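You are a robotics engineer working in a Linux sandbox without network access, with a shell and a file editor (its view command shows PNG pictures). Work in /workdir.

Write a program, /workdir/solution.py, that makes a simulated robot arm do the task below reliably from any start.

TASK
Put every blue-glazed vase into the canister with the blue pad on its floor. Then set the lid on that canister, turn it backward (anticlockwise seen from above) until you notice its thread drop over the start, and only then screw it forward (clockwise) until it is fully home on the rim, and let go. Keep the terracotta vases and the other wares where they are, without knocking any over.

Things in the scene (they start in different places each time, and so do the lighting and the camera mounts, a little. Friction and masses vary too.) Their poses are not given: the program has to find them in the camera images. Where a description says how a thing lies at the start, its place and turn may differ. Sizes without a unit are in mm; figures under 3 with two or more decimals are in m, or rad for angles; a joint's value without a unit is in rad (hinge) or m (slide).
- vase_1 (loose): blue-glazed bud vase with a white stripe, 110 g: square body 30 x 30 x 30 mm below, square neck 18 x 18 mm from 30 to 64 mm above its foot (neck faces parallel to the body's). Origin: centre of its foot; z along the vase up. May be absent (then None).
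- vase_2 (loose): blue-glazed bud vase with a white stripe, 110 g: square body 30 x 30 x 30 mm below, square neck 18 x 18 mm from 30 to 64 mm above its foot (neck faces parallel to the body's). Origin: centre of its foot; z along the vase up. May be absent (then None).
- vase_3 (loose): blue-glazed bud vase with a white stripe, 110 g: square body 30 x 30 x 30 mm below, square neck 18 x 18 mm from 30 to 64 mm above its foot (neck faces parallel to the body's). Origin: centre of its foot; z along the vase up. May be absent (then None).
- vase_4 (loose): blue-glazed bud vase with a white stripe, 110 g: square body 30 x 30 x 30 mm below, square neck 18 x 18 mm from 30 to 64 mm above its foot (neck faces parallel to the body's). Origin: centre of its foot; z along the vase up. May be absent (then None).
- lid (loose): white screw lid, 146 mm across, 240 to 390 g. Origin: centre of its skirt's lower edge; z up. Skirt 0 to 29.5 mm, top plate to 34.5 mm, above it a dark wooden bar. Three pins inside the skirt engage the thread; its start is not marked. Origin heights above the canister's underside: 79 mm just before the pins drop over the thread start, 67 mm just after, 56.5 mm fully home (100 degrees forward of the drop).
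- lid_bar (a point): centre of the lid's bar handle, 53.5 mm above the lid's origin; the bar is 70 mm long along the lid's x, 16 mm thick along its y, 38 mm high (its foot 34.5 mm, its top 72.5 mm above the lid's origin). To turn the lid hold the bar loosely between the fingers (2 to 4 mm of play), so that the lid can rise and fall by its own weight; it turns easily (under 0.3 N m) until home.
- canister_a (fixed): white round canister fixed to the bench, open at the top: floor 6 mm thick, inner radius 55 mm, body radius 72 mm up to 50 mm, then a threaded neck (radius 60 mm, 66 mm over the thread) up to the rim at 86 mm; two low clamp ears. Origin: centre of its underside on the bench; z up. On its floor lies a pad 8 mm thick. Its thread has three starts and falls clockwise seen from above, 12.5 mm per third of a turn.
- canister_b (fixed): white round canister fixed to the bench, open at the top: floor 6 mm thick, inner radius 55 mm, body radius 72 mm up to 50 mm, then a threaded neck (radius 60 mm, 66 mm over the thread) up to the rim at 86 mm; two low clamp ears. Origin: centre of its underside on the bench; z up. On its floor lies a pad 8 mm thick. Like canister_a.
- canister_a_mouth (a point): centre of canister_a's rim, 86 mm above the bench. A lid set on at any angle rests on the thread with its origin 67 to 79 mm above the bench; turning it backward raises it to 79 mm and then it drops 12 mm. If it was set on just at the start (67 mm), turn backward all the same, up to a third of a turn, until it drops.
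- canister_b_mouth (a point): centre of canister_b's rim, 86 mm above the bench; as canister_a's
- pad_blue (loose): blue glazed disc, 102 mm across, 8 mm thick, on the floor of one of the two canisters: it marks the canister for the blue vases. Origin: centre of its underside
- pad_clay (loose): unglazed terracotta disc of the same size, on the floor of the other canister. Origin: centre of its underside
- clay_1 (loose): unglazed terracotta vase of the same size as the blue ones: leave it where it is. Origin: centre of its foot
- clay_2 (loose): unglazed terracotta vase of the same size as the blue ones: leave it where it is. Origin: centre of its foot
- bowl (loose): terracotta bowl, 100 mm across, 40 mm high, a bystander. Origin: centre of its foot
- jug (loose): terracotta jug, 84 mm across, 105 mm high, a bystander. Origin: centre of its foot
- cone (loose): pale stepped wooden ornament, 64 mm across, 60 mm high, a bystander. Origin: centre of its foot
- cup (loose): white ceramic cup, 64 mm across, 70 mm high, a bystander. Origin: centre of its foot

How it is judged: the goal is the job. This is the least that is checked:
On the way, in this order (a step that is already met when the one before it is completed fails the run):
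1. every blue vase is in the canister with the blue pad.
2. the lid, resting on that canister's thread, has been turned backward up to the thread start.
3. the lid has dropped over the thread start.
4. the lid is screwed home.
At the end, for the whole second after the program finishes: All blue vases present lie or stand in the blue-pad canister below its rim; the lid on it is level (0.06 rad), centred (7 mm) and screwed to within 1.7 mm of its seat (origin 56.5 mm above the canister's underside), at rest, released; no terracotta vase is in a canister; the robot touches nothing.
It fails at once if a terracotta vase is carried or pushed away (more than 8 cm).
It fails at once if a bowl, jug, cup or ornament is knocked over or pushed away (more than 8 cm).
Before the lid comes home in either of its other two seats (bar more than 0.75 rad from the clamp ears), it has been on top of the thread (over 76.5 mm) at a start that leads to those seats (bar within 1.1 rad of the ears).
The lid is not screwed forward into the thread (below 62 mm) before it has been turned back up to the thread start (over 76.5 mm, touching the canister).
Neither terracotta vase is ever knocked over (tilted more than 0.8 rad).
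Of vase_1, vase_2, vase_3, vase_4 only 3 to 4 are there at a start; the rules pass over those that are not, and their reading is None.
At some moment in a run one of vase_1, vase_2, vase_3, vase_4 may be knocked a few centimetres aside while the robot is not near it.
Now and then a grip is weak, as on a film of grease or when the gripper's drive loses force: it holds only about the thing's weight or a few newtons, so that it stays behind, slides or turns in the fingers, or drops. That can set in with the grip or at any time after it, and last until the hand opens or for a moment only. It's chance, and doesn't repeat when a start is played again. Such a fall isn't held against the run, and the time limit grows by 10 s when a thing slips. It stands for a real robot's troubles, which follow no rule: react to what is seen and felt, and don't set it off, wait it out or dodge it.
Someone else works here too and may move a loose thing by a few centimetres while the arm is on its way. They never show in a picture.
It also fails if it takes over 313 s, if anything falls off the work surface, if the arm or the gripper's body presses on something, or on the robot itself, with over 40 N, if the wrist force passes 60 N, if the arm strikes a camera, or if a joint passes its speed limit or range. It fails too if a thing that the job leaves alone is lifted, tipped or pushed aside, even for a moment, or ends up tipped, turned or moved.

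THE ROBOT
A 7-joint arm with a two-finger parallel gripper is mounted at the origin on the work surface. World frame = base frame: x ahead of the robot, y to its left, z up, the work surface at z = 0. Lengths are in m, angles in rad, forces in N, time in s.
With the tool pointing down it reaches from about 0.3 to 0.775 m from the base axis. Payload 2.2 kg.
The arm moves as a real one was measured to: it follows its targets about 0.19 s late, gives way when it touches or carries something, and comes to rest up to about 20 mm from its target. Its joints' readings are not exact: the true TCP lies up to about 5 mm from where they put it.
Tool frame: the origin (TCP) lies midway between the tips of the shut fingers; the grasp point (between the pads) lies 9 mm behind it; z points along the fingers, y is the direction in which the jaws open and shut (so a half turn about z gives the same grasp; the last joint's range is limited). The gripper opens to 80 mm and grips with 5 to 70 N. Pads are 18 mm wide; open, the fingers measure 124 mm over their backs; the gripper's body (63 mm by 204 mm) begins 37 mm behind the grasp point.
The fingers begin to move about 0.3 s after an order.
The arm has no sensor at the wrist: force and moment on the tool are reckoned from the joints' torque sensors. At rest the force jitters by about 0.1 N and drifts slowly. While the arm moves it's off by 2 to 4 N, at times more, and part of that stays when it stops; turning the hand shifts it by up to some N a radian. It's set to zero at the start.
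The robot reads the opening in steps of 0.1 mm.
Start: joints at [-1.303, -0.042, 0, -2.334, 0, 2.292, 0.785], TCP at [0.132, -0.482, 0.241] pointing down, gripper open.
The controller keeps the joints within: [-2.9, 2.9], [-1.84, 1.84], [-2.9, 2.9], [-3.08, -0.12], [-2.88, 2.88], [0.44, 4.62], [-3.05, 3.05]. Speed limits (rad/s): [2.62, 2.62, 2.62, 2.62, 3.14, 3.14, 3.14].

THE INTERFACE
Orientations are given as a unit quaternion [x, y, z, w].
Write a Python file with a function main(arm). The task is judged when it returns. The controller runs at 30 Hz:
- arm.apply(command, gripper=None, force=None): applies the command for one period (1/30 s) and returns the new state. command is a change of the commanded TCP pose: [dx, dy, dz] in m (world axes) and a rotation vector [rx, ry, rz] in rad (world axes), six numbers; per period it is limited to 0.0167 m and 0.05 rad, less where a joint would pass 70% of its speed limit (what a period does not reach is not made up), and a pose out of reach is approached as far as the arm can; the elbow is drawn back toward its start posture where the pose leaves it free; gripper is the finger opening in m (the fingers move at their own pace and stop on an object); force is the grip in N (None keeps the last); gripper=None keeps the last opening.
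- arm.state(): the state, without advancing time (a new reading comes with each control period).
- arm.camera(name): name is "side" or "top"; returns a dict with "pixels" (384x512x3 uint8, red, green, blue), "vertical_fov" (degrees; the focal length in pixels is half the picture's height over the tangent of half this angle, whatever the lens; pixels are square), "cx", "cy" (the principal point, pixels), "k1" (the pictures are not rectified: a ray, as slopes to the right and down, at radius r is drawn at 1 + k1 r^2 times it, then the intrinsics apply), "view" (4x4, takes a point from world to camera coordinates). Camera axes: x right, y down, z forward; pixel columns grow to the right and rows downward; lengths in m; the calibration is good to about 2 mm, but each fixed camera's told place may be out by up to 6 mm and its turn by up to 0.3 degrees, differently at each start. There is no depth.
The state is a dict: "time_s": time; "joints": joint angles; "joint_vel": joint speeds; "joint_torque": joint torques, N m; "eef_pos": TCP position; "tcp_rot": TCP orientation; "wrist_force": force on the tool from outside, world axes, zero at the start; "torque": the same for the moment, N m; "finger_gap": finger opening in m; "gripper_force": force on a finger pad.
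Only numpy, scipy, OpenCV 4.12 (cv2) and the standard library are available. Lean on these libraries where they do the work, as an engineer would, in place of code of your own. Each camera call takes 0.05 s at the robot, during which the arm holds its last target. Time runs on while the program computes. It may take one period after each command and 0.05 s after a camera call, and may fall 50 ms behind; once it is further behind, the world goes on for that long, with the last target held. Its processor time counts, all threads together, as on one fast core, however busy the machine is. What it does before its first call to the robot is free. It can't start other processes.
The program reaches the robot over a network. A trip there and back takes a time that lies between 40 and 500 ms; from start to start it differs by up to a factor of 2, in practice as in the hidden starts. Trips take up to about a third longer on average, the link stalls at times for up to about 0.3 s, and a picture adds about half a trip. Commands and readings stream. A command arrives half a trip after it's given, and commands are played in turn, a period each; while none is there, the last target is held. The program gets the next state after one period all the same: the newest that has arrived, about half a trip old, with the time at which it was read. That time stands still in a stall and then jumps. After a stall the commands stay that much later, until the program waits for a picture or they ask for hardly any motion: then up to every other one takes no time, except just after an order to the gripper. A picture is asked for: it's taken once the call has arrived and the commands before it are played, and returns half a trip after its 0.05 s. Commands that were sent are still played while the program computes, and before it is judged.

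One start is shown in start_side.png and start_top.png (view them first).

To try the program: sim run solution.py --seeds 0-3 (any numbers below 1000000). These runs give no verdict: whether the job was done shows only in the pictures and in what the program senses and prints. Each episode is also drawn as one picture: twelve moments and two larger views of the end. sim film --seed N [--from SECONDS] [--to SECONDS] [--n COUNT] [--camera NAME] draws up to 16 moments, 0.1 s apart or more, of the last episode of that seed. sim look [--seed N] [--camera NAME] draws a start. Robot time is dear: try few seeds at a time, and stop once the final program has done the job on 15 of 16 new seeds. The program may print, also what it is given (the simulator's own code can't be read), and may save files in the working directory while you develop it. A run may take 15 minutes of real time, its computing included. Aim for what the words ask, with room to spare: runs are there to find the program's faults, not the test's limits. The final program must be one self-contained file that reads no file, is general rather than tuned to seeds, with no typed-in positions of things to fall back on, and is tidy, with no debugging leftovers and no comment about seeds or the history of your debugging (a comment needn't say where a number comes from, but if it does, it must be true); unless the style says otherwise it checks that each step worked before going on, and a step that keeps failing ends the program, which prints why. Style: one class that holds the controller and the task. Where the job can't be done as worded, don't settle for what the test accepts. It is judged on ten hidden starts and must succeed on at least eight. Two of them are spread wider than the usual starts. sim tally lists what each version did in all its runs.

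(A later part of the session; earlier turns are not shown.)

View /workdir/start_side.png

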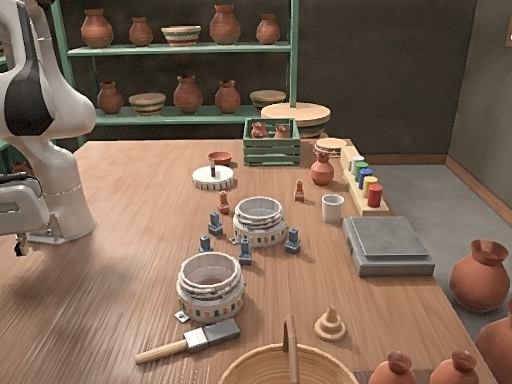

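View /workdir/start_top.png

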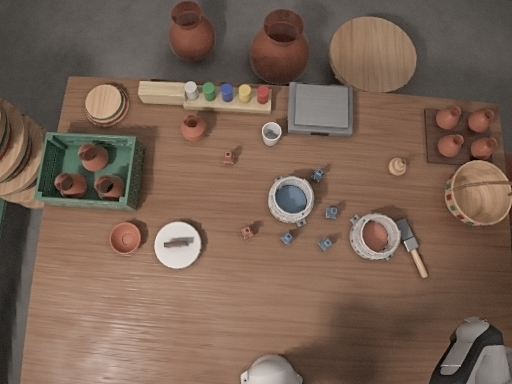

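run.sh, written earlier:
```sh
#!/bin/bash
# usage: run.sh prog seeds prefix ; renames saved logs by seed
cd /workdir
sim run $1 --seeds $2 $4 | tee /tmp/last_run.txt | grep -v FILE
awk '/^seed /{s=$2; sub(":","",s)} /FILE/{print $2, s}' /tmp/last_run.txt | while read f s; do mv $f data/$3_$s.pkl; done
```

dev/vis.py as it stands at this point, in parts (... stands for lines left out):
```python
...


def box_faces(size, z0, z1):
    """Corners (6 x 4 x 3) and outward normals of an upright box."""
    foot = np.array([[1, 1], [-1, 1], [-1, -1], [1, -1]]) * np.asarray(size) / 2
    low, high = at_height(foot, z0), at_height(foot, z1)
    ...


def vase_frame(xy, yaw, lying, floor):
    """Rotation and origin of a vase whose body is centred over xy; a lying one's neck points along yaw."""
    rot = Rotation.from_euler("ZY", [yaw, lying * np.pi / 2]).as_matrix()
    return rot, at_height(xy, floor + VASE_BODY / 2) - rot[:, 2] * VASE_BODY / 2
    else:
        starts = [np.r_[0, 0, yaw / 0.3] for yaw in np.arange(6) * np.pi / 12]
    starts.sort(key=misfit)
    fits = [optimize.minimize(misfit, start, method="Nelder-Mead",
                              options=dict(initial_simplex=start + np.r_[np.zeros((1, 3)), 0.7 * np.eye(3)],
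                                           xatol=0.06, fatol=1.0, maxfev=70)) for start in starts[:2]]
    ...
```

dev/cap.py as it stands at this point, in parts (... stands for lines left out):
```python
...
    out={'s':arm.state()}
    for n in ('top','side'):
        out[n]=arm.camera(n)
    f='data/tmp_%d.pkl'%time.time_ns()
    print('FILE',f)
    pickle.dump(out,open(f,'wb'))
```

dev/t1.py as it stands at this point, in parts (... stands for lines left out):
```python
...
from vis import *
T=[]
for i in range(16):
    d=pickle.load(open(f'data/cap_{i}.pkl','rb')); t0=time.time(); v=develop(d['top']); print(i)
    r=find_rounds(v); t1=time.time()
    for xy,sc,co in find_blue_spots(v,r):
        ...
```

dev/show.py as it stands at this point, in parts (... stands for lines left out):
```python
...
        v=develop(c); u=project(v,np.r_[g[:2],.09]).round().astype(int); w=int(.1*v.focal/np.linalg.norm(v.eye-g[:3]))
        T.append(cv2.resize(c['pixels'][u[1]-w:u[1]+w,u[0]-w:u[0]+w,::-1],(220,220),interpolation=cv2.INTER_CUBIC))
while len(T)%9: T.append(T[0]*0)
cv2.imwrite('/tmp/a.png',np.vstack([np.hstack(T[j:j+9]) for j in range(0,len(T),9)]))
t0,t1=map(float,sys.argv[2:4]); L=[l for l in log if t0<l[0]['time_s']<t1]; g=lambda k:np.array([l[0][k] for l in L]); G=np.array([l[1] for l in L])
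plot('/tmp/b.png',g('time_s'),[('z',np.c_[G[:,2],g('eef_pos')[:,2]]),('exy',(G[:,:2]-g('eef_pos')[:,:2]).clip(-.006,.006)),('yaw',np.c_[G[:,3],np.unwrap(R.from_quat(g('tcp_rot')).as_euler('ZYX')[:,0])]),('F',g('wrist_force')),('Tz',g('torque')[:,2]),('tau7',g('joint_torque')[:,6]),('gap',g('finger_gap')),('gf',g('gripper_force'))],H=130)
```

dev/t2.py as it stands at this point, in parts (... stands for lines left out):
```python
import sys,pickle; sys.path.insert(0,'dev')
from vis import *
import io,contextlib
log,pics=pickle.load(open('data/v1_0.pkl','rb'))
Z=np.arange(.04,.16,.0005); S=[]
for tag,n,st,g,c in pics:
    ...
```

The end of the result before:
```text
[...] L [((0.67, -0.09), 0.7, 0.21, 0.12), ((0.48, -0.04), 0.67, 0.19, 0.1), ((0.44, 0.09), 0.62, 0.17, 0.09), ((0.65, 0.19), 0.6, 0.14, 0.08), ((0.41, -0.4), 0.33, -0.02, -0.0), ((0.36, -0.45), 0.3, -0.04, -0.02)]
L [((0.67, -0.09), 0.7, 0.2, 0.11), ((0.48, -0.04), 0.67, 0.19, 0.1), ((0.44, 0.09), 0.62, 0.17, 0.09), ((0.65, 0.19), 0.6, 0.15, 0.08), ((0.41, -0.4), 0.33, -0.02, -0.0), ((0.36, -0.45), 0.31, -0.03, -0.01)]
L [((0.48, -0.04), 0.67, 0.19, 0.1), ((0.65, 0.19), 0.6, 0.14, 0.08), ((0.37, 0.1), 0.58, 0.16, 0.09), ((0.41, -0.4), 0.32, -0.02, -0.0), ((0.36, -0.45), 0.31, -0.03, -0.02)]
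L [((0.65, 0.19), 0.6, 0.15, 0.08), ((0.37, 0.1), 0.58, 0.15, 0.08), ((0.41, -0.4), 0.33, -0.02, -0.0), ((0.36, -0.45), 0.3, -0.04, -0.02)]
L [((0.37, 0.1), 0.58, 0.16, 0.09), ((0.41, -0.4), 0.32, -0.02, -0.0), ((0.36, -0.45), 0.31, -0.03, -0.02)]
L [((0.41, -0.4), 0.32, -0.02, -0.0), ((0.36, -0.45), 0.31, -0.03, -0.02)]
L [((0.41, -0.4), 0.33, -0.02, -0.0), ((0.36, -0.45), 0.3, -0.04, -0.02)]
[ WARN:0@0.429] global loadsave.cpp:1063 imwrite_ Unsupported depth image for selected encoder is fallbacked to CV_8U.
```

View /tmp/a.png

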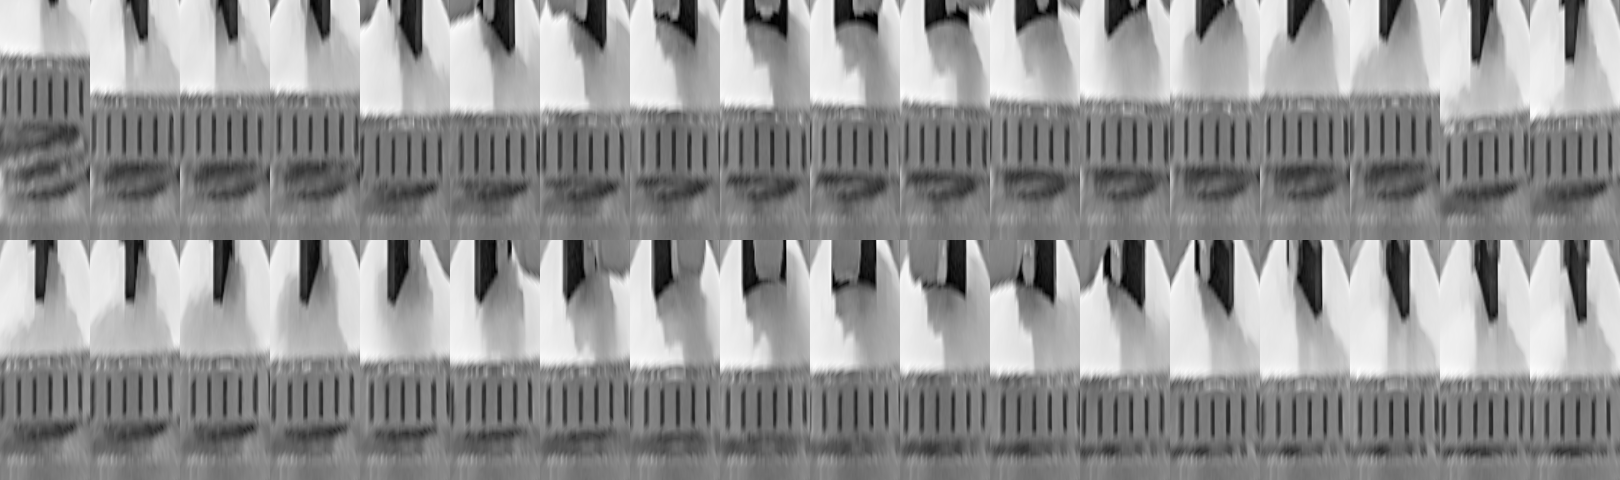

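```bash
cd /workdir; cat > solution.py <<'E'
"""Pack the blue vases into the canister with the blue pad and screw the lid on.

The top camera finds the things; spreading the fingers inside the two fixed canisters ties its
picture to the arm's own coordinates.  The side camera watches the lid's height on the thread.
Lengths are in m, angles in rad.  A hand pose is (x, y, z, yaw) with the fingers pointing down;
the jaws move at right angles to the yaw.
"""
from collections import deque
from types import SimpleNamespace

import cv2
import numpy as np
from scipy import ndimage, optimize
from scipy.spatial.transform import Rotation

# The things.
VASE_BODY, VASE_NECK, VASE_HEIGHT = 0.030, 0.018, 0.064
LID_RADIUS, LID_PLATE, LID_RIBS, BAR_WIDTH = 0.073, 0.0345, 24, 0.016
RIM, PAD_TOP = 0.086, 0.014
CANISTER_RINGS = ((0.072, 0.0), (0.072, 0.050), (0.064, 0.078), (0.060, RIM))  # radius, height
LID_RINGS = ((LID_RADIUS, 0.0), (LID_RADIUS, LID_PLATE))
THREAD_TOP, THREAD_LOW, THREAD_HOME = 0.079, 0.067, 0.0565  # heights of the lid's origin
THIRD = 2 * np.pi / 3
SLOPE = 0.0125 / THIRD  # rise of the thread per radian

# The arm: link offsets and twists, and an approximate model of its springs and dry friction.
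PERIOD = 1 / 30
LINKS = ((0, 0.333, 0), (0, 0, -1), (0, 0.316, 1), (0.0825, 0, 1), (-0.0825, 0.384, -1), (0, 0, 1), (0.088, 0, 1))
FLANGE, TOOL = 0.107, 0.2196
JOINT_SPRING = np.diag([40.0, 30, 50, 25, 35, 25, 10])
FLANGE_SPRING = np.diag([400.0] * 3 + [15.0] * 3)
FRICTION = np.array([0.6, 1.3, 0.4, 0.95, 0.6, 0.87, 0.44])
TRIM_RANGE = np.array([0.015] * 3 + [0.06] * 3)
POSE_WEIGHT = np.array([1, 1, 1, 0.1])
REACH = 0.29, 0.78

# How the job is done.
LOOKOUT = np.array([0.25, -0.28]), 0.20, -0.5  # here the arm hides nothing from either camera
TRAVEL_Z, HOVER_Z = 0.175, 0.110
NECK_GRIP_Z, BODY_GRIP_Z, BAR_GRIP_Z, BAR_TURN_Z = 0.049, 0.017, 0.052, 0.045  # fingertips above a thing's foot
DEEPEST_Z = 0.053  # fingertips in a canister, with the gripper's body clear of the rim
ENTRY_RADIUS, SLOT_RADIUS = 0.029, 0.033  # a vase's distance from the canister's axis
LOOSE_GAP = BAR_WIDTH + 0.0035
TRIES = 4

# The part of the bench that is searched, as a raster.
CELL = 0.002
BENCH = np.stack(np.meshgrid(np.arange(0.18, 0.88, CELL), np.arange(-0.60, 0.60, CELL), indexing="ij"), -1)
COLOUR_BLUR = 1.3  # px: the cameras resolve colour less finely than brightness


# ---------------------------------------------------------------- geometry

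def heading(angle):
    return np.stack([np.cos(angle), np.sin(angle)], -1)


def bearing(xy):
    return np.arctan2(xy[1], xy[0])


def distance(a, b):
    return np.linalg.norm(np.subtract(a, b), axis=-1)


def at_height(xy, z):
    xy = np.asarray(xy, float)
    return np.concatenate([xy, np.broadcast_to(z, xy.shape[:-1])[..., None]], -1)


def wrap(angle, period):
    return (angle + period / 2) % period - period / 2


def patch(xy, yaw, along, across):
    """Grid of bench points at the given offsets along and across a heading."""
    a, b = np.meshgrid(along, across)
    return xy + a[..., None] * heading(yaw) + b[..., None] * heading(yaw + np.pi / 2)


def curve(start, end, bow, share):
    """Points on a path from start to end that bulges sideways by the vector bow."""
    share = np.asarray(share)[..., None]
    return start + share * (end - start) + 4 * share * (1 - share) * bow


def tool_rotation(yaw):
    return Rotation.from_euler("ZX", [yaw, np.pi])


def jacobians(joints):
    """The arm's Jacobians at the TCP and at the flange."""
    frame, axes, origins = np.eye(4), [], []
    for (a, d, twist), angle in zip(LINKS, joints):
        ca, sa, c, s = 1 - abs(twist), twist, np.cos(angle), np.sin(angle)
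        frame = frame @ [[c, -s, 0, a], [s * ca, c * ca, -sa, -d * sa], [s * sa, c * sa, ca, d * ca], [0, 0, 0, 1]]
        axes.append(frame[:3, 2])
        origins.append(frame[:3, 3])
    return [np.hstack([np.cross(axes, origins[-1] + reach * axes[-1] - origins), axes]).T for reach in (TOOL, FLANGE)]


def box_faces(size, z0, z1):
    """Corners (6 x 4 x 3) and outward normals of an upright box."""
    foot = np.array([[1, 1], [-1, 1], [-1, -1], [1, -1]]) * size / 2
    low, high = at_height(foot, z0), at_height(foot, z1)
    sides = [[low[i - 1], low[i], high[i], high[i - 1]] for i in range(4)]
    normals = [[1, 0, 0], [0, 1, 0], [-1, 0, 0], [0, -1, 0], [0, 0, 1], [0, 0, -1]]
    return np.array(sides + [high, low]), np.array(normals, float)


VASE_FACES, VASE_NORMALS = map(np.concatenate, zip(  # body, neck and dark mouth
    box_faces(VASE_BODY, 0, VASE_BODY), box_faces(VASE_NECK, VASE_BODY, VASE_HEIGHT),
    box_faces(VASE_NECK / 2, VASE_HEIGHT, VASE_HEIGHT)))


def vase_frame(xy, yaw, lying, floor):
    """Rotation and origin of a vase whose body is centred over xy; a lying one's neck points along yaw."""
    rot = Rotation.from_euler("ZY", [yaw, lying * np.pi / 2]).as_matrix()
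    return rot, at_height(xy, floor + VASE_BODY / 2) - rot[:, 2] * VASE_BODY / 2


# ---------------------------------------------------------------- pictures

def develop(shot):
    """A picture's geometry, its brightness, and its colour as blue minus red (tint) and blue minus green."""
    rgb = np.asarray(shot["pixels"], np.float32)
    view = np.asarray(shot["view"], float)
    grey = cv2.cvtColor(rgb, cv2.COLOR_RGB2GRAY)
    level = cv2.GaussianBlur(grey, (0, 0), COLOUR_BLUR) + 5
    blue = rgb[..., 2] - rgb[..., 0]
    return SimpleNamespace(
        rot=view[:3, :3], eye=-view[:3, :3].T @ view[:3, 3], k1=shot["k1"],
        focal=len(rgb) / 2 / np.tan(np.radians(shot["vertical_fov"]) / 2), centre=np.array([shot["cx"], shot["cy"]]),
        shade=np.log(grey + 10), blue=blue, tint=blue / level, violet=(rgb[..., 2] - rgb[..., 1]) / level)


def project(view, points):
    local = (points - view.eye) @ view.rot.T
    slope = local[..., :2] / local[..., 2:]
    return view.centre + view.focal * slope * (1 + view.k1 * (slope ** 2).sum(-1, keepdims=True))


def sample(plane, pixels):
    return ndimage.map_coordinates(plane, [pixels[..., 1], pixels[..., 0]], order=1, mode="nearest")


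def plan_view(view, plane, z):
    """A plane of a picture resampled onto the bench raster, true for things at height z."""
    pixels = project(view, at_height(BENCH, z)).astype(np.float32)
    return cv2.remap(plane, pixels, None, cv2.INTER_LINEAR, borderMode=cv2.BORDER_REPLICATE)


def plan_at(plan, xy):
    return sample(plan, ((xy - BENCH[0, 0]) / CELL)[..., ::-1])


def ring_mean(plan, inner, outer):
    n = int(outer / CELL)
    radius = np.hypot(*np.mgrid[-n:n + 1, -n:n + 1]) * CELL
    kernel = ((radius >= inner) & (radius <= outer)).astype(np.float32)
    return cv2.filter2D(plan, -1, kernel / kernel.sum())


def peaks(score, spacing, least):
    """Raster cells of the local maxima of a score within the arm's reach, best first."""
    radius = np.linalg.norm(BENCH, axis=-1)
    best = (score == ndimage.maximum_filter(score, int(spacing / CELL))) & (score > least)
    cells = np.argwhere(best & (radius > REACH[0] - 0.02) & (radius < REACH[1] + 0.02))
    return sorted(map(tuple, cells), key=lambda cell: -score[cell])


def fit_round(view, xy, rings):
    """Centre of a white round thing on the brown bench, and the share of its outline that fits."""
    normals = heading(np.linspace(0, 2 * np.pi, 72, endpoint=False))
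    steps = np.arange(-4, 4.01, 0.25)

    def outline(centre):
        points = np.concatenate([project(view, at_height(centre + r * normals, z)) for r, z in rings])
        return points[np.argmax(points @ normals.T, 0)]

    for _ in range(3):
        start = outline(xy)
        colour = sample(view.blue, start[:, None] + steps[:, None] * normals[:, None])
        fall = -ndimage.gaussian_filter1d(colour, 3, order=1, mode="nearest")
        weight = np.maximum(fall - 0.6 * fall.max(1, keepdims=True), 1e-9)
        edge = (start * normals).sum(1) + weight @ steps / weight.sum(1)
        fit = optimize.least_squares(lambda p: (outline(p[:2]) * normals).sum(1) + p[2] - edge,
                                     [*xy, 0.0], loss="cauchy", f_scale=0.3, x_scale=[0.003, 0.003, 1])
        xy = fit.x[:2]
    return xy, np.mean(np.abs(fit.fun) < 0.7)


def find_rounds(view):
    """Centres of the "blue" and the "clay" canister and of the "lid", as far as they are seen."""
    tint = plan_view(view, view.tint, 0.045)
    bench = np.median(tint)
    pale = np.clip((tint - bench) / -bench, 0, 0.7)
    score = ring_mean(pale, 0.056, 0.070) - ring_mean(pale, 0.080, 0.092)
    middle = (ring_mean(tint, 0.020, 0.036) - ring_mean(tint, 0.056, 0.066)) / -bench
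    found = {}
    for cell in peaks(score, 0.12, 0.25):
        name = "blue" if middle[cell] > 0.25 else "clay" if middle[cell] < -0.55 else "lid"
        if name not in found:
            xy, share = fit_round(view, BENCH[cell], LID_RINGS if name == "lid" else CANISTER_RINGS)
            if share > 0.45:
                found[name] = xy
    return found


def bar_angle(view, xy, foot):
    """Heading of the dark brown bar on a lid whose origin is at xy and height foot."""
    angles = np.radians(np.arange(180))
    spots = np.array([patch(xy, a, np.linspace(-0.032, 0.032, 17), [-0.005, 0, 0.005]) for a in angles])
    pixels = np.concatenate([project(view, at_height(spots, foot + z)) for z in (0.045, 0.058, 0.070)], 1)
    paleness = (sample(view.tint, pixels) + 0.3 * sample(view.shade, pixels)).mean((1, 2))
    return angles[np.argmin(ndimage.gaussian_filter1d(paleness, 3, mode="wrap"))]


def lid_height(view, xy, low, high):
    """Height of the lid's origin seen from the side, by the ribs on its skirt and its plate's edge."""
    step = 0.0005
    levels = np.arange(low, high + LID_PLATE + 0.006, step)
    angles = bearing(view.eye[:2] - xy) + np.linspace(-np.pi / 4, np.pi / 4, 90, endpoint=False)
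    arc = np.broadcast_to(xy + LID_RADIUS * heading(angles), (len(levels), len(angles), 2))
    strip = sample(view.shade, project(view, at_height(arc, levels[:, None])))
    wave = np.clip(np.gradient(strip, axis=1), -0.15, 0.15) @ np.exp(1j * LID_RIBS * angles)
    ribs = np.abs(ndimage.uniform_filter1d(wave, int(0.023 / step)))
    edge = np.median(ndimage.gaussian_filter1d(strip, 3, axis=0, order=1), 1)
    heights = np.arange(low, high, step)
    ribs, edge = np.interp(heights + 0.017, levels, ribs), np.interp(heights + LID_PLATE, levels, edge)
    return heights[np.argmax(ribs / ribs.max() + edge / 0.1)]


def fit_vase(view, xy, lying, floor):
    """The pose of a box model of the vase that best explains the patch of picture round xy."""
    half, fine = 15, 4
    size, faces = 2 * half + 1, len(VASE_FACES) + 1
    corner = np.round(project(view, at_height(xy, floor + 0.025))).astype(int) - half
    window = corner + np.mgrid[:size, :size][::-1].reshape(2, -1).T
    shade, tint = sample(view.shade, window), sample(view.tint, window)
    ground = np.c_[np.ones(len(window)), (window - corner) / half - 1]
    coarse = np.arange(size * fine) // fine
    pixel = (coarse[:, None] * size + coarse).ravel()

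    def unexplained(basis, values, scale):
        weight = np.ones(len(values))
        for _ in range(2):
            weighted = basis.T * weight
            rest = values - basis @ np.linalg.solve(weighted @ basis + 1e-3 * np.eye(len(weighted)), weighted @ values)
            weight = 1 / (1 + (rest / scale) ** 2)
        return -np.log(weight).sum()

    def misfit(pose):
        rot, origin = vase_frame(xy + pose[:2], pose[2] * 100, lying, floor)
        corners = VASE_FACES @ rot.T + origin
        seen = np.flatnonzero(((view.eye - corners[:, 0]) * (VASE_NORMALS @ rot.T)).sum(1) > 0)
        polygons = np.round(((project(view, corners) - corner + 0.5) * fine - 0.5) * 16).astype(np.int32)
        labels = np.zeros((size * fine, size * fine), np.uint8)
        for face in seen if (view.eye - origin) @ rot[:, 2] > VASE_BODY else seen[::-1]:
            cv2.fillConvexPoly(labels, polygons[face], int(face) + 1, shift=4)
        cover = np.bincount(pixel * faces + labels.ravel(), minlength=size * size * faces).reshape(-1, faces) / fine ** 2
        shape = cv2.GaussianBlur(1 - cover[:, 0].reshape(size, size), (0, 0), COLOUR_BLUR).ravel()
        return (unexplained(np.c_[ground, shape], tint, 0.06)
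                + unexplained(np.c_[ground * cover[:, :1], cover[:, seen + 1]], shade, 0.15))

    yaws = np.arange(16) * np.pi / 8 if lying else np.arange(6) * np.pi / 12
    starts = sorted(np.c_[-0.004 * lying * heading(yaws), yaws / 100], key=misfit)
    simplex = np.r_[np.zeros((1, 3)), 0.002 * np.eye(3)]
    best = min((optimize.minimize(misfit, start, method="Nelder-Mead",
                                  options=dict(initial_simplex=start + simplex, xatol=2e-4, fatol=1, maxfev=80))
                for start in starts[:2 + lying]), key=lambda fit: fit.fun)
    return SimpleNamespace(xy=xy + best.x[:2], yaw=best.x[2] * 100, lying=lying, floor=floor, misfit=best.fun)


def find_vases(view, canisters, lid):
    """The blue vases outside the canisters, standing or lying, on the bench or on the lid."""
    tint = plan_view(view, view.tint, 0.03)
    core = ring_mean(tint, 0, 0.010)
    violet = ring_mean(plan_view(view, view.violet, 0.03), 0, 0.010)
    vases = []
    for cell in peaks(core - ring_mean(tint, 0.026, 0.036), 0.03, 0.18):
        xy, blueness = BENCH[cell], core[cell] + violet[cell]
        if blueness < -0.08 or violet[cell] < -0.04 or distance(xy, canisters).min() < 0.075:
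            continue
        on_lid = lid is not None and distance(xy, lid) < LID_RADIUS
        standing, lying = (fit_vase(view, xy, pose, on_lid * LID_PLATE) for pose in (False, True))
        vase = min(standing, lying, key=lambda fit: fit.misfit)
        # Glare can wash the colour out; then only the shape tells a vase from something grey.
        if blueness > 0.06 or (standing.misfit < 0.87 * lying.misfit and not on_lid):
            if all(distance(vase.xy, other.xy) > 0.025 for other in vases):
                vases.append(vase)
    return vases


def clutter_plan(view, spare=None):
    """Where something stands on the bench, leaving out the vase spare; large terracotta wares count more."""
    middle = np.s_[len(view.tint) // 3:, :]
    tint, violet = view.tint - np.median(view.tint[middle]), view.violet - np.median(view.violet[middle])
    thing = (np.hypot(tint, 2.5 * (violet - 0.4 * tint)) > 0.16).astype(np.float32)
    if spare is not None:
        rot, origin = vase_frame(spare.xy, spare.yaw, spare.lying, spare.floor)
        hull = cv2.convexHull(np.round(project(view, VASE_FACES.reshape(-1, 3) @ rot.T + origin)).astype(np.int32))
        cv2.fillConvexPoly(thing, hull, 0)
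        cv2.polylines(thing, [hull], True, 0, 4)
    large = ring_mean(plan_view(view, (tint < -0.14).astype(np.float32), 0.07), 0, 0.020) > 0.9
    return plan_view(view, thing, 0.06) + 4 * ndimage.maximum_filter(large, 21)


def crowding(clutter, xy, yaw, gap):
    """How much clutter lies under the open fingers and under the gripper's body."""
    backs = gap / 2 + np.linspace(0, 0.026, 8)
    fingers = patch(xy, yaw, np.linspace(-0.014, 0.014, 8), np.r_[backs, -backs])
    body = patch(xy, yaw, np.linspace(-0.036, 0.036, 13), np.linspace(-0.106, 0.106, 37))
    return plan_at(clutter, fingers).mean(), plan_at(clutter, body).mean()


def has_changed(before, after, xy, radius):
    """Whether two side pictures differ where a thing of that radius stood at xy."""
    across = heading(bearing(xy - before.eye[:2]) + np.pi / 2)
    offsets, levels = np.meshgrid(np.arange(-radius - 0.012, radius + 0.012, CELL), np.arange(-0.02, 0.06, CELL))
    pixels = project(before, at_height(xy + offsets[..., None] * across, levels))
    return (np.abs(sample(before.tint, pixels) - sample(after.tint, pixels)) > 0.2).sum() * CELL ** 2 > 1.5e-4


class VasePacker:
    """The arm's controller and the task.  A step that keeps failing raises RuntimeError."""

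    def __init__(self, arm):
        self.arm = arm
        self.state = arm.state()
        self.sent = np.array(self.state["eef_pos"]), Rotation.from_quat(self.state["tcp_rot"])
        self.goal = np.r_[self.sent[0], self.sent[1].as_euler("ZYX")[0]]
        self.trail = deque([self.goal], maxlen=27)  # goals that the delayed readings may still belong to
        self.readings = deque([self.state], maxlen=9)
        self.trim = np.zeros(6)
        self.servo = True
        self.gap, self.force = None, None
        self.seen = self.felt = None  # the blue and the clay canister, by camera and by touch
        self.top = self.side = None  # the latest pictures taken from the lookout
        self.slots = []  # headings of the free places in the canister

    # ------------------------------------------------------------ controller

    def report(self, text):
        print(f"{self.state['time_s']:6.1f} s  {text}")

    def error(self, pose):
        turn = tool_rotation(pose[3]) * Rotation.from_quat(self.state["tcp_rot"]).inv()
        return np.r_[pose[:3] - self.state["eef_pos"], turn.as_rotvec()]

    def mean(self, key):
        return np.mean([reading[key] for reading in self.readings], 0)

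    def tick(self):
        """One period: command the goal plus a push against the joints' friction and an integral trim."""
        self.trail.append(self.goal)
        push = self.trim
        if self.servo:
            ahead = self.error(self.goal)
            behind = np.array(self.trail) - self.goal
            fresh = len(self.readings) > 2 and self.state["time_s"] > self.readings[-3]["time_s"]
            if fresh and np.linalg.norm(behind[0] * POSE_WEIGHT) < 0.06:
                # Measuring from the nearest recent goal keeps the mere lag out of the integral.
                nearest = np.argmin(np.linalg.norm((behind + ahead[[0, 1, 2, 5]]) * POSE_WEIGHT, axis=1))
                miss = np.clip(self.error(self.trail[nearest]), -TRIM_RANGE / 3, TRIM_RANGE / 3)
                self.trim = np.clip(self.trim + 1.3 * PERIOD * miss, -TRIM_RANGE, TRIM_RANGE)
            tool, flange = jacobians(self.state["joints"])
            torque = 0.6 * FRICTION * np.clip(np.linalg.pinv(tool) @ ahead / 0.002, -1, 1)
            push = self.trim + tool @ np.linalg.solve(JOINT_SPRING + flange.T @ FLANGE_SPRING @ flange, torque)
        shift = self.goal[:3] + push[:3] - self.sent[0]
        turn = (Rotation.from_rotvec(push[3:]) * tool_rotation(self.goal[3]) * self.sent[1].inv()).as_rotvec()
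        shift *= 0.016 / max(np.linalg.norm(shift), 0.016)
        turn *= 0.048 / max(np.linalg.norm(turn), 0.048)
        self.sent = self.sent[0] + shift, Rotation.from_rotvec(turn) * self.sent[1]
        self.state = self.arm.apply(np.r_[shift, turn], gripper=self.gap, force=self.force)
        self.readings.append(self.state)

    def wait(self, seconds, stop=None):
        """Hold the goal; False if the stop condition came true."""
        for _ in range(round(seconds / PERIOD)):
            self.tick()
            if stop and stop():
                return False
        return True

    def move(self, xy=None, z=None, yaw=None, speed=0.28, spin=0.85, bow=(0.0, 0.0), stop=None):
        """Move the goal smoothly; False if the stop condition came true on the way."""
        start = self.goal
        end = np.r_[start[:2] if xy is None else xy, start[2] if z is None else z, start[3] if yaw is None else yaw]
        length = np.hypot(distance(start[:3], end[:3]), 3 * np.linalg.norm(bow))
        duration = 0.3 + 1.3 * max(length / speed, abs(end[3] - start[3]) / spin)
        time = np.linspace(0, 1, round(duration / PERIOD) + 1)[1:]
        for self.goal in curve(start, end, np.r_[bow, 0, 0], time ** 2 * (3 - 2 * time)):
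            self.tick()
            if stop and stop():
                return False
        return True

    def settle(self, tolerance=0.0012, seconds=3.0):
        def there():
            miss = self.error(self.goal)
            return np.linalg.norm(miss * [1, 1, 0.5, 0.08, 0.08, 0.05]) < tolerance

        self.wait(0.3)
        self.wait(seconds, there)

    def lower(self, z, xy=None, speed=0.045, limit=5.5):
        """Go down until z or until something resists, and stay there; returns the height reached."""
        unloaded, trim = self.mean("wrist_force")[2], self.trim

        def resisted():
            return min(r["wrist_force"][2] for r in list(self.readings)[-2:]) > unloaded + limit

        if self.move(xy, z, speed=speed, stop=resisted):
            self.wait(1.5, lambda: resisted() or self.state["eef_pos"][2] < z + 0.002)
        if resisted():
            self.goal = np.r_[self.goal[:2], self.state["eef_pos"][2], self.goal[3]]
            self.trim = np.r_[self.trim[:2], trim[2], self.trim[3:]]
        return self.state["eef_pos"][2]

    def set_jaws(self, gap, force):
        """Order an opening and wait for the fingers to stop; returns the opening reached."""
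        self.gap, self.force = gap, force
        before = self.state["finger_gap"]
        self.wait(1.3, lambda: abs(self.state["finger_gap"] - before) > 0.001)
        self.wait(2.0, lambda: np.ptp([r["finger_gap"] for r in self.readings]) < 0.0003
                  and self.state["time_s"] > self.readings[0]["time_s"] + 0.15)
        return self.state["finger_gap"]

    def picture(self, name):
        view = develop(self.arm.camera(name))
        self.state = self.arm.state()
        return view

    def handy_yaw(self, xy, yaw, period):
        """Of the equivalent yaws, the one nearest the hand's that keeps the last joint well in range."""
        near = np.clip(self.goal[3], bearing(xy) - 0.4, bearing(xy) + 1.9)
        return near + wrap(yaw - near, period)

    def go_over(self, xy, yaw, z=HOVER_Z, tolerance=0.0012):
        self.move(xy, TRAVEL_Z, yaw)
        self.move(z=z, speed=0.14)
        self.settle(tolerance)

    def rise(self):
        self.move(z=max(TRAVEL_Z, self.goal[2]), speed=0.16)

    def look(self):
        """Clear the view and take both pictures."""
        if distance(self.goal[:2], LOOKOUT[0]) > 0.01:
            if self.goal[2] < TRAVEL_Z - 0.005:
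                self.rise()
            self.move(LOOKOUT[0], LOOKOUT[1], self.handy_yaw(LOOKOUT[0], LOOKOUT[2], np.pi))
        self.wait(0.3)
        self.top, self.side = self.picture("top"), self.picture("side")

    # ------------------------------------------------------------ calibration

    def find_canisters(self):
        for _ in range(TRIES):
            self.top = self.picture("top")
            found = find_rounds(self.top)
            if "blue" in found and "clay" in found:
                self.seen = np.array([found["blue"], found["clay"]])
                return
            self.look()
        raise RuntimeError("cannot see both canisters")

    def roomy_yaw(self, seen, radius):
        """Heading of a cross of four hand poses round a canister's axis that best clears its neighbours."""
        clutter = clutter_plan(self.top) * (distance(BENCH, seen) > 0.09)
        quarters = np.arange(4) * np.pi / 2
        return min(np.arange(6) * np.pi / 12, key=lambda yaw: sum(
            crowding(clutter, seen + radius * heading(turn), turn, 0)[1] for turn in yaw + quarters))

    def feel_centre(self, seen, xy):
        """Spread the fingers in a canister, two ways at right angles, so that its bore centres the hand."""
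        first = self.handy_yaw(xy, self.roomy_yaw(seen, 0), np.pi / 2)
        yaws = first, first + (np.pi / 2 if first < bearing(xy) + 0.8 else -np.pi / 2)
        self.gap, self.force = 0.020, 20
        self.go_over(xy, first, tolerance=0.004)
        if self.lower(DEEPEST_Z, speed=0.05) > DEEPEST_Z + 0.008:
            raise RuntimeError("the fingers are blocked on their way into a canister")
        for attempt in range(2 * TRIES):
            yaw = yaws[attempt % 2]
            self.move(xy, yaw=yaw)
            self.settle(0.002, 1.0)
            self.servo = False
            gap = self.set_jaws(0.08, 25)
            tip, axis = self.state["eef_pos"], Rotation.from_quat(self.state["tcp_rot"]).apply([0, 0, 1])
            across = heading(yaw + np.pi / 2)
            shift = ((tip + axis * (RIM - tip[2]) / axis[2])[:2] - xy) @ across
            xy = xy + shift * across
            self.set_jaws(0.040, 20)
            self.servo = True
            # A large shift means that the previous spread was far from the diameter.
            if attempt > 0 and abs(shift) < 0.005 and 0.054 < gap < 0.068:
                self.rise()
                return xy
        raise RuntimeError("cannot feel the centre of a canister")

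    def calibrate(self):
        self.find_canisters()
        self.felt, offset = self.seen.copy(), np.zeros(2)
        for index in np.argsort(distance(self.seen, self.goal[:2])):
            self.felt[index] = self.feel_centre(self.seen[index], self.seen[index] + offset)
            offset = self.felt[index] - self.seen[index]
        self.slots = list(self.roomy_yaw(self.seen[0], SLOT_RADIUS) + np.array([0, 2, 1, 3]) * np.pi / 2)
        self.report(f"canisters felt {np.round((self.felt - self.seen) * 1000, 1).tolist()} mm from where they are seen")

    def to_arm(self, xy):
        """A place in the top picture in the arm's coordinates: a shift, and a cautiously fitted turn and scale."""
        seen, felt, point = (np.dot(p, [1, 1j]) for p in (self.seen, self.felt, xy))
        arms, errors = seen - seen.mean(), felt - seen
        gain = np.vdot(arms, errors) / (np.vdot(arms, arms) + 0.2 ** 2)
        point += errors.mean() + gain * (point - seen.mean())
        return np.array([point.real, point.imag])

    # ------------------------------------------------------------ carrying

    def holds(self, width):
        return abs(self.state["finger_gap"] - width) < 0.005

    def pick(self, seen, yaw, z, width, radius, recheck):
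        """Grip a thing of that width at height z and lift it; False if it has moved or stays behind."""
        xy = self.to_arm(seen)
        self.gap, self.force = min(width + 0.020, 0.08), 20
        self.go_over(xy, self.handy_yaw(xy, yaw, np.pi), max(HOVER_Z, z + 0.05))
        if recheck and has_changed(self.side, self.picture("side"), seen, radius):
            self.report("it seems to have moved since the last look")
            return False
        if self.lower(z, limit=4.5) > z + 0.006:
            self.report("the hand is blocked on its way down")
            return False
        self.set_jaws(0.0, 60 if radius > VASE_HEIGHT else 40)
        if self.holds(width) and self.move(z=TRAVEL_Z + max(z - BAR_GRIP_Z, 0), speed=0.12,
                                           stop=lambda: not self.holds(width)):
            return True
        self.report(f"the grip failed (opening {self.state['finger_gap'] * 1000:.1f} mm)")
        self.set_jaws(min(width + 0.020, 0.08), 20)
        return False

    def carry(self, xy, yaw, z, width, speed):
        """Carry the load to xy, over free bench as far as may be, and down to z; False if it is lost."""
        clutter = np.minimum(clutter_plan(self.top), 1) + 3 * (distance(BENCH, self.seen[1]) < 0.10)
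        clutter = ring_mean(clutter.astype(np.float32), 0, 0.03)
        start = self.goal[:2]

        def cost(bow):
            path = curve(start, xy, bow, np.linspace(0, 1, 30))
            radius = np.linalg.norm(path, axis=1)
            outside = max(min(0.34, radius[0]) - radius.min(), radius.max() - max(0.72, radius[0], radius[-1]), 0)
            return (plan_at(clutter, path[1:]) + 0.5) @ distance(path[1:], path[:-1]) + 100 * outside

        bow = min(np.linspace(-0.16, 0.16, 9)[:, None] * heading(bearing(xy - start) + np.pi / 2), key=cost)

        def lost():
            return not self.holds(width)

        if self.move(xy, yaw=yaw, speed=speed, bow=bow, stop=lost) and self.move(z=z, speed=0.08, stop=lost):
            self.settle()
        if lost():
            self.report("the load slipped out of the fingers")
        return not lost()

    # ------------------------------------------------------------ vases

    def survey(self):
        self.look()
        return find_vases(self.top, self.seen, find_rounds(self.top).get("lid"))

    def plan_grip(self, vase):
        """The least crowded way to grip a vase, as (cost, place, yaw, height, width)."""
        clutter = clutter_plan(self.top, vase)
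        if vase.lying:
            along = heading(vase.yaw)
            grips = [(0.0, vase.xy + 0.006 * along, vase.yaw, BODY_GRIP_Z, VASE_BODY),
                     (0.1, vase.xy + (VASE_HEIGHT - VASE_BODY) / 2 * along, vase.yaw + np.pi / 2, 0.014, VASE_HEIGHT)]
        else:
            grips = [(0.0, vase.xy, vase.yaw + turn, NECK_GRIP_Z, VASE_NECK) for turn in (0, np.pi / 2)]
        weights = (3, 4) if vase.lying else (3, 0.5)  # at a lying vase the gripper's body comes low as well
        return min(((cost + np.dot(weights, crowding(clutter, xy, yaw, width + 0.02)), xy, yaw, vase.floor + z, width)
                    for cost, xy, yaw, z, width in grips), key=lambda grip: grip[0])

    def lay_aside(self, z):
        """Lay a vase that is held end to end on free bench, where it can be gripped across."""
        room = ring_mean(np.minimum(clutter_plan(self.top), 1).astype(np.float32), 0, 0.115)
        radius = np.linalg.norm(BENCH, axis=-1)
        usable = (radius > 0.36) & (radius < 0.68) & (np.abs(BENCH[..., 1]) < 0.7 * BENCH[..., 0])
        cost = np.where(usable, 10 * room + distance(BENCH, self.goal[:2]), np.inf)
        xy = BENCH.reshape(-1, 2)[np.argmin(cost)]
        if self.carry(xy, self.handy_yaw(xy, self.goal[3], np.pi), HOVER_Z, VASE_HEIGHT, 0.22):
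            self.lower(z, speed=0.06)
        self.set_jaws(0.08, 20)

    def stow(self, neck, z, width):
        """Set the held vase down in a free slot.  neck: a lying vase's heading from the hand's yaw, else None."""
        rest = max(z + PAD_TOP, DEEPEST_Z)
        inward = 0.0 if neck is None else 0.006
        for slot in list(self.slots):
            entry, place = (self.felt[0] + (r - inward) * heading(slot) for r in (ENTRY_RADIUS, SLOT_RADIUS))
            if neck is None:
                yaw = self.handy_yaw(entry, slot, np.pi)
            else:  # the neck points at the canister's axis
                middle = bearing(entry) + np.pi / 4
                yaw = middle + wrap(slot + np.pi - neck - middle, 2 * np.pi)
                if abs(yaw - middle) > 2.8:
                    continue
            if not self.carry(entry, yaw, RIM + 0.016 + z, width, 0.24):
                if distance(self.state["eef_pos"][:2], entry) < 0.015:
                    self.slots.remove(slot)
                return
            short = self.lower(rest - 0.002, place, speed=0.05) - rest
            # A vase that has slid down in the fingers arrives early, but by less than the length gripped.
            if short < 0.013 or not self.holds(width):
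                self.slots.remove(slot)
                self.set_jaws(width + 0.005, 20)
                self.move(entry, RIM + 0.02, speed=0.08)
                self.report("a vase is in the canister")
                return
            self.report(f"the vase is blocked {short * 1000:.0f} mm above its place")
            self.slots.append(self.slots.pop(self.slots.index(slot)))
            self.move(entry, RIM + 0.016 + z, speed=0.08)
        raise RuntimeError("no room for the vase in the canister")

    def pack_vases(self):
        vases = self.survey()
        total, failures, doubted = len(vases), 0, None
        self.report(f"{total} blue vases")
        while vases:
            if failures > TRIES:
                raise RuntimeError(f"cannot get the last {len(vases)} vase(s) into the canister")
            vase, (_, xy, yaw, z, width) = min(((v, self.plan_grip(v)) for v in vases),
                                               key=lambda plan: 10 * plan[0].lying + plan[1][0])
            recheck = doubted is None or distance(doubted, xy) > 0.004
            if not self.pick(xy, yaw, z, width, 0.035 if vase.lying else 0.02, recheck):
                doubted = xy
            elif width == VASE_HEIGHT:
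                self.lay_aside(z - vase.floor)
            else:
                neck = vase.yaw - self.goal[3] if vase.lying else None
                self.stow(neck, z - vase.floor, width)
            left, vases = len(vases), self.survey()
            failures = 0 if len(vases) < left else failures + 1
        self.report("no blue vase is left outside")

    # ------------------------------------------------------------ lid

    def set_lid_on(self):
        """Fetch the lid and rest it on the thread; returns the side camera's error in its height."""
        centre, doubted = self.felt[0], None
        for _ in range(TRIES + 1):
            seen = find_rounds(self.top).get("lid")
            if seen is not None:
                recheck = doubted is None or distance(doubted, seen) > 0.004
                doubted = seen
                if self.pick(seen, bar_angle(self.top, seen, 0), BAR_GRIP_Z, BAR_WIDTH, LID_RADIUS, recheck):
                    yaw = bearing(centre) - 0.9  # leaves the last joint room for the whole backward turn
                    if self.carry(centre, yaw, BAR_GRIP_Z + 0.102, BAR_WIDTH, 0.2):
                        held = self.state["eef_pos"][2] - BAR_GRIP_Z
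                        bias = lid_height(self.picture("side"), centre, held - 0.02, held + 0.02) - held
                        rest = self.lower(BAR_GRIP_Z + THREAD_LOW - 0.004, speed=0.02, limit=5) - BAR_GRIP_Z
                        self.report(f"the lid rests {rest * 1000:.1f} mm high, bias {bias*1000:.1f}")
                        self.set_jaws(LOOSE_GAP, 60)
                        return bias
            self.look()
        raise RuntimeError("cannot set the lid on the canister")

    def watch_lid(self, bias):
        self.wait(0.25)
        low, high = THREAD_HOME - 0.008 + bias, THREAD_TOP + 0.014 + bias
        return lid_height(self.picture("side"), self.felt[0], low, high) - bias

    def renew_hold(self):
        """Open and shut the fingers if the bar has forced them apart."""
        if self.state["finger_gap"] > LOOSE_GAP + 0.003:
            self.report("the bar has turned in the fingers")
            self.set_jaws(self.state["finger_gap"] + 0.012, 60)
            self.set_jaws(LOOSE_GAP, 60)

    def turn_back(self, bias):
        """Turn the lid backward until it is seen to climb the thread and then drop; returns its height."""
        step = 0.16
        heights = [self.watch_lid(bias)]
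        self.move(z=heights[0] + BAR_TURN_Z, speed=0.03)
        while self.state["joints"][6] > -2.7:
            # The hand climbs with the thread, or the bar would bind between the pads.
            self.move(z=np.median(heights[-1:]) + SLOPE * step + BAR_TURN_Z, yaw=self.goal[3] + step, spin=0.6)
            height = self.watch_lid(bias)
            self.renew_hold()
            self.report(f"h {height*1000:.1f}")
            if height < max(heights[-2:]) - 0.006:
                height = (height + self.watch_lid(bias)) / 2
            if height < max(heights[-2:]) - 0.006:
                climb, drop = max(heights[-2:]) - min(heights), max(heights[-2:]) - height
                self.report(f"the lid climbed {climb * 1000:.1f} mm and dropped {drop * 1000:.1f} mm")
                if climb > 0.002:
                    return height
                heights = []  # it may only have settled, so go on to the next start
            heights.append(height)
        raise RuntimeError("the lid was not seen to drop over the thread start")

    def screw_home(self, height):
        """Turn the lid forward until it resists."""
        start = self.goal[3]

        def follow(turn):
            return max(height - SLOPE * max(turn - 0.5, 0), THREAD_HOME) + BAR_TURN_Z

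        self.move(z=follow(0), speed=0.03)
        self.move(z=follow(0.5), yaw=start - 0.5, spin=0.6)
        for _ in range(TRIES):
            free = self.mean("torque")[2]

            def tight():
                return self.state["torque"][2] > free + 0.9

            def halt():
                return tight() or self.state["finger_gap"] > LOOSE_GAP + 0.004

            while start - self.goal[3] < 2.9 and not halt():
                turn = start - self.goal[3]
                turn += PERIOD * (0.45 if turn < 1.7 else 0.18)
                self.goal = np.r_[self.goal[:2], follow(turn), start - turn]
                self.tick()
            seated, turn = tight(), start - self.goal[3] + self.error(self.goal)[5]
            self.move(yaw=start - turn + 0.04)
            if seated:
                self.report(f"the lid is tight after {np.degrees(turn):.0f} degrees of the hand")
                return
            self.renew_hold()
        raise RuntimeError("the lid does not come tight")

    def close_canister(self):
        bias = self.set_lid_on()
        dropped = self.turn_back(bias)
        self.screw_home(dropped)
        self.set_jaws(0.04, 20)
        self.report(f"home {self.watch_lid(bias)*1000:.1f}")
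        self.look()

    def run(self):
        self.calibrate()
        self.pack_vases()
        self.close_canister()
        self.report("done")


def main(arm):
    cv2.setNumThreads(1)
    packer = VasePacker(arm)
    try:
        packer.run()
    except RuntimeError as reason:
        packer.report(f"stopped: {reason}")
E
cat > dev/wrap.py <<'E'

# ---- development wrapper
import pickle, time, traceback
class Rec:
    def __init__(s, arm): s.a=arm; s.log=[]; s.pics=[]; s.p=None; s.hook=None
    def state(s): return s.a.state()
    def apply(s,c,gripper=None,force=None):
        if s.hook: gripper,force=s.hook(s.p,gripper,force)
        st=s.a.apply(c,gripper=gripper,force=force); s.log.append((st,s.p.goal.copy(),s.p.trim.copy(),(gripper,force))); return st
    def camera(s,n):
        c=s.a.camera(n); s.pics.append((sys._getframe(2).f_code.co_name,n,s.a.state(),s.p.goal.copy(),c)); return c
import sys
Packer=VasePacker
def setup(r): pass
def main(arm):
    cv2.setNumThreads(1); r=Rec(arm); setup(r); r.p=p=Packer(r)
    try: p.run()
    except RuntimeError as e: p.report(f'stopped: {e}')
    except Exception: print(traceback.format_exc())
    f='data/tmp_%d.pkl'%time.time_ns(); print('FILE',f); pickle.dump((r.log,r.pics),open(f,'wb'))
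E
cat > dev/go.sh <<'E'
#!/bin/bash
# go.sh seeds prefix [extra.py]
cd /workdir; cat solution.py dev/wrap.py $3 > dev/cur.py; dev/run.sh dev/cur.py $1 $2
E
chmod +x dev/go.sh
cat > dev/t3.py <<'E'
import sys,pickle,time; sys.path[:0]=['.']
from solution import *
T=[]
for i in range(16):
    d=pickle.load(open(f'data/cap_{i}.pkl','rb')); t0=time.time(); v=develop(d['top']); s=develop(d['side'])
    r=find_rounds(v); vs=find_vases(v,np.array([r['blue'],r['clay']]),r['lid'])
    print(i,len(vs),[x.lying for x in vs if x.lying],'lid h %.1f'%(1e3*lid_height(s,r['lid'],-.02,.025)),r['lid'].round(2),'%.2f'%(time.time()-t0))
    T.append(cv2.resize(np.clip(clutter_plan(v,vs[0])[::-1,::-1]*120,0,255).astype(np.uint8),None,fx=.75,fy=.75))
cv2.imwrite('/tmp/a.png',np.vstack([np.hstack(T[j*4:j*4+4]) for j in range(4)]))
log,pics=pickle.load(open('data/v1_0.pkl','rb'))
print([round(1e3*float(lid_height(develop(c),g[:2],.048,.1)),1) for tag,n,st,g,c in pics if tag=='turn'])
E
OMP_NUM_THREADS=1 python3 dev/t3.py
```

View /tmp/a.png

```text
0 4 [] lid h -0.5 [0.47 0.36] 0.67
1 4 [] lid h -9.0 [0.44 0.36] 0.72
2 4 [] lid h 1.5 [ 0.53 -0.05] 0.63
3 4 [] lid h 3.5 [ 0.51 -0.33] 0.62
4 3 [] lid h -11.0 [0.6  0.03] 0.59
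5 4 [] lid h 0.0 [ 0.46 -0.36] 0.61
6 3 [] lid h -20.0 [ 0.66 -0.25] 0.52
7 4 [] lid h -2.0 [0.58 0.3 ] 0.60
8 3 [] lid h -5.0 [ 0.55 -0.24] 0.51
9 4 [] lid h -0.5 [ 0.43 -0.34] 0.59
10 4 [] lid h 8.0 [0.45 0.27] 0.60
11 3 [] lid h 3.0 [ 0.42 -0.2 ] 0.54
12 4 [] lid h 0.0 [0.59 0.34] 0.60
13 3 [] lid h 24.5 [ 0.57 -0.41] 0.52
14 4 [] lid h -7.5 [0.52 0.32] 0.58
15 4 [] lid h -20.0 [ 0.44 -0.41] 0.55
[48.0, 51.5, 48.0, 67.5, 48.0, 53.5, 71.0, 72.0, 72.5, 73.0, 74.5, 75.0, 51.0, 50.5, 54.0, 68.0, 68.0, 68.5, 68.5, 51.0, 67.0, 64.5, 63.5, 63.0, 82.0, 60.5, 60.5, 60.5, 66.5, 58.0, 48.0, 56.5, 98.5, 56.0, 96.5]
```

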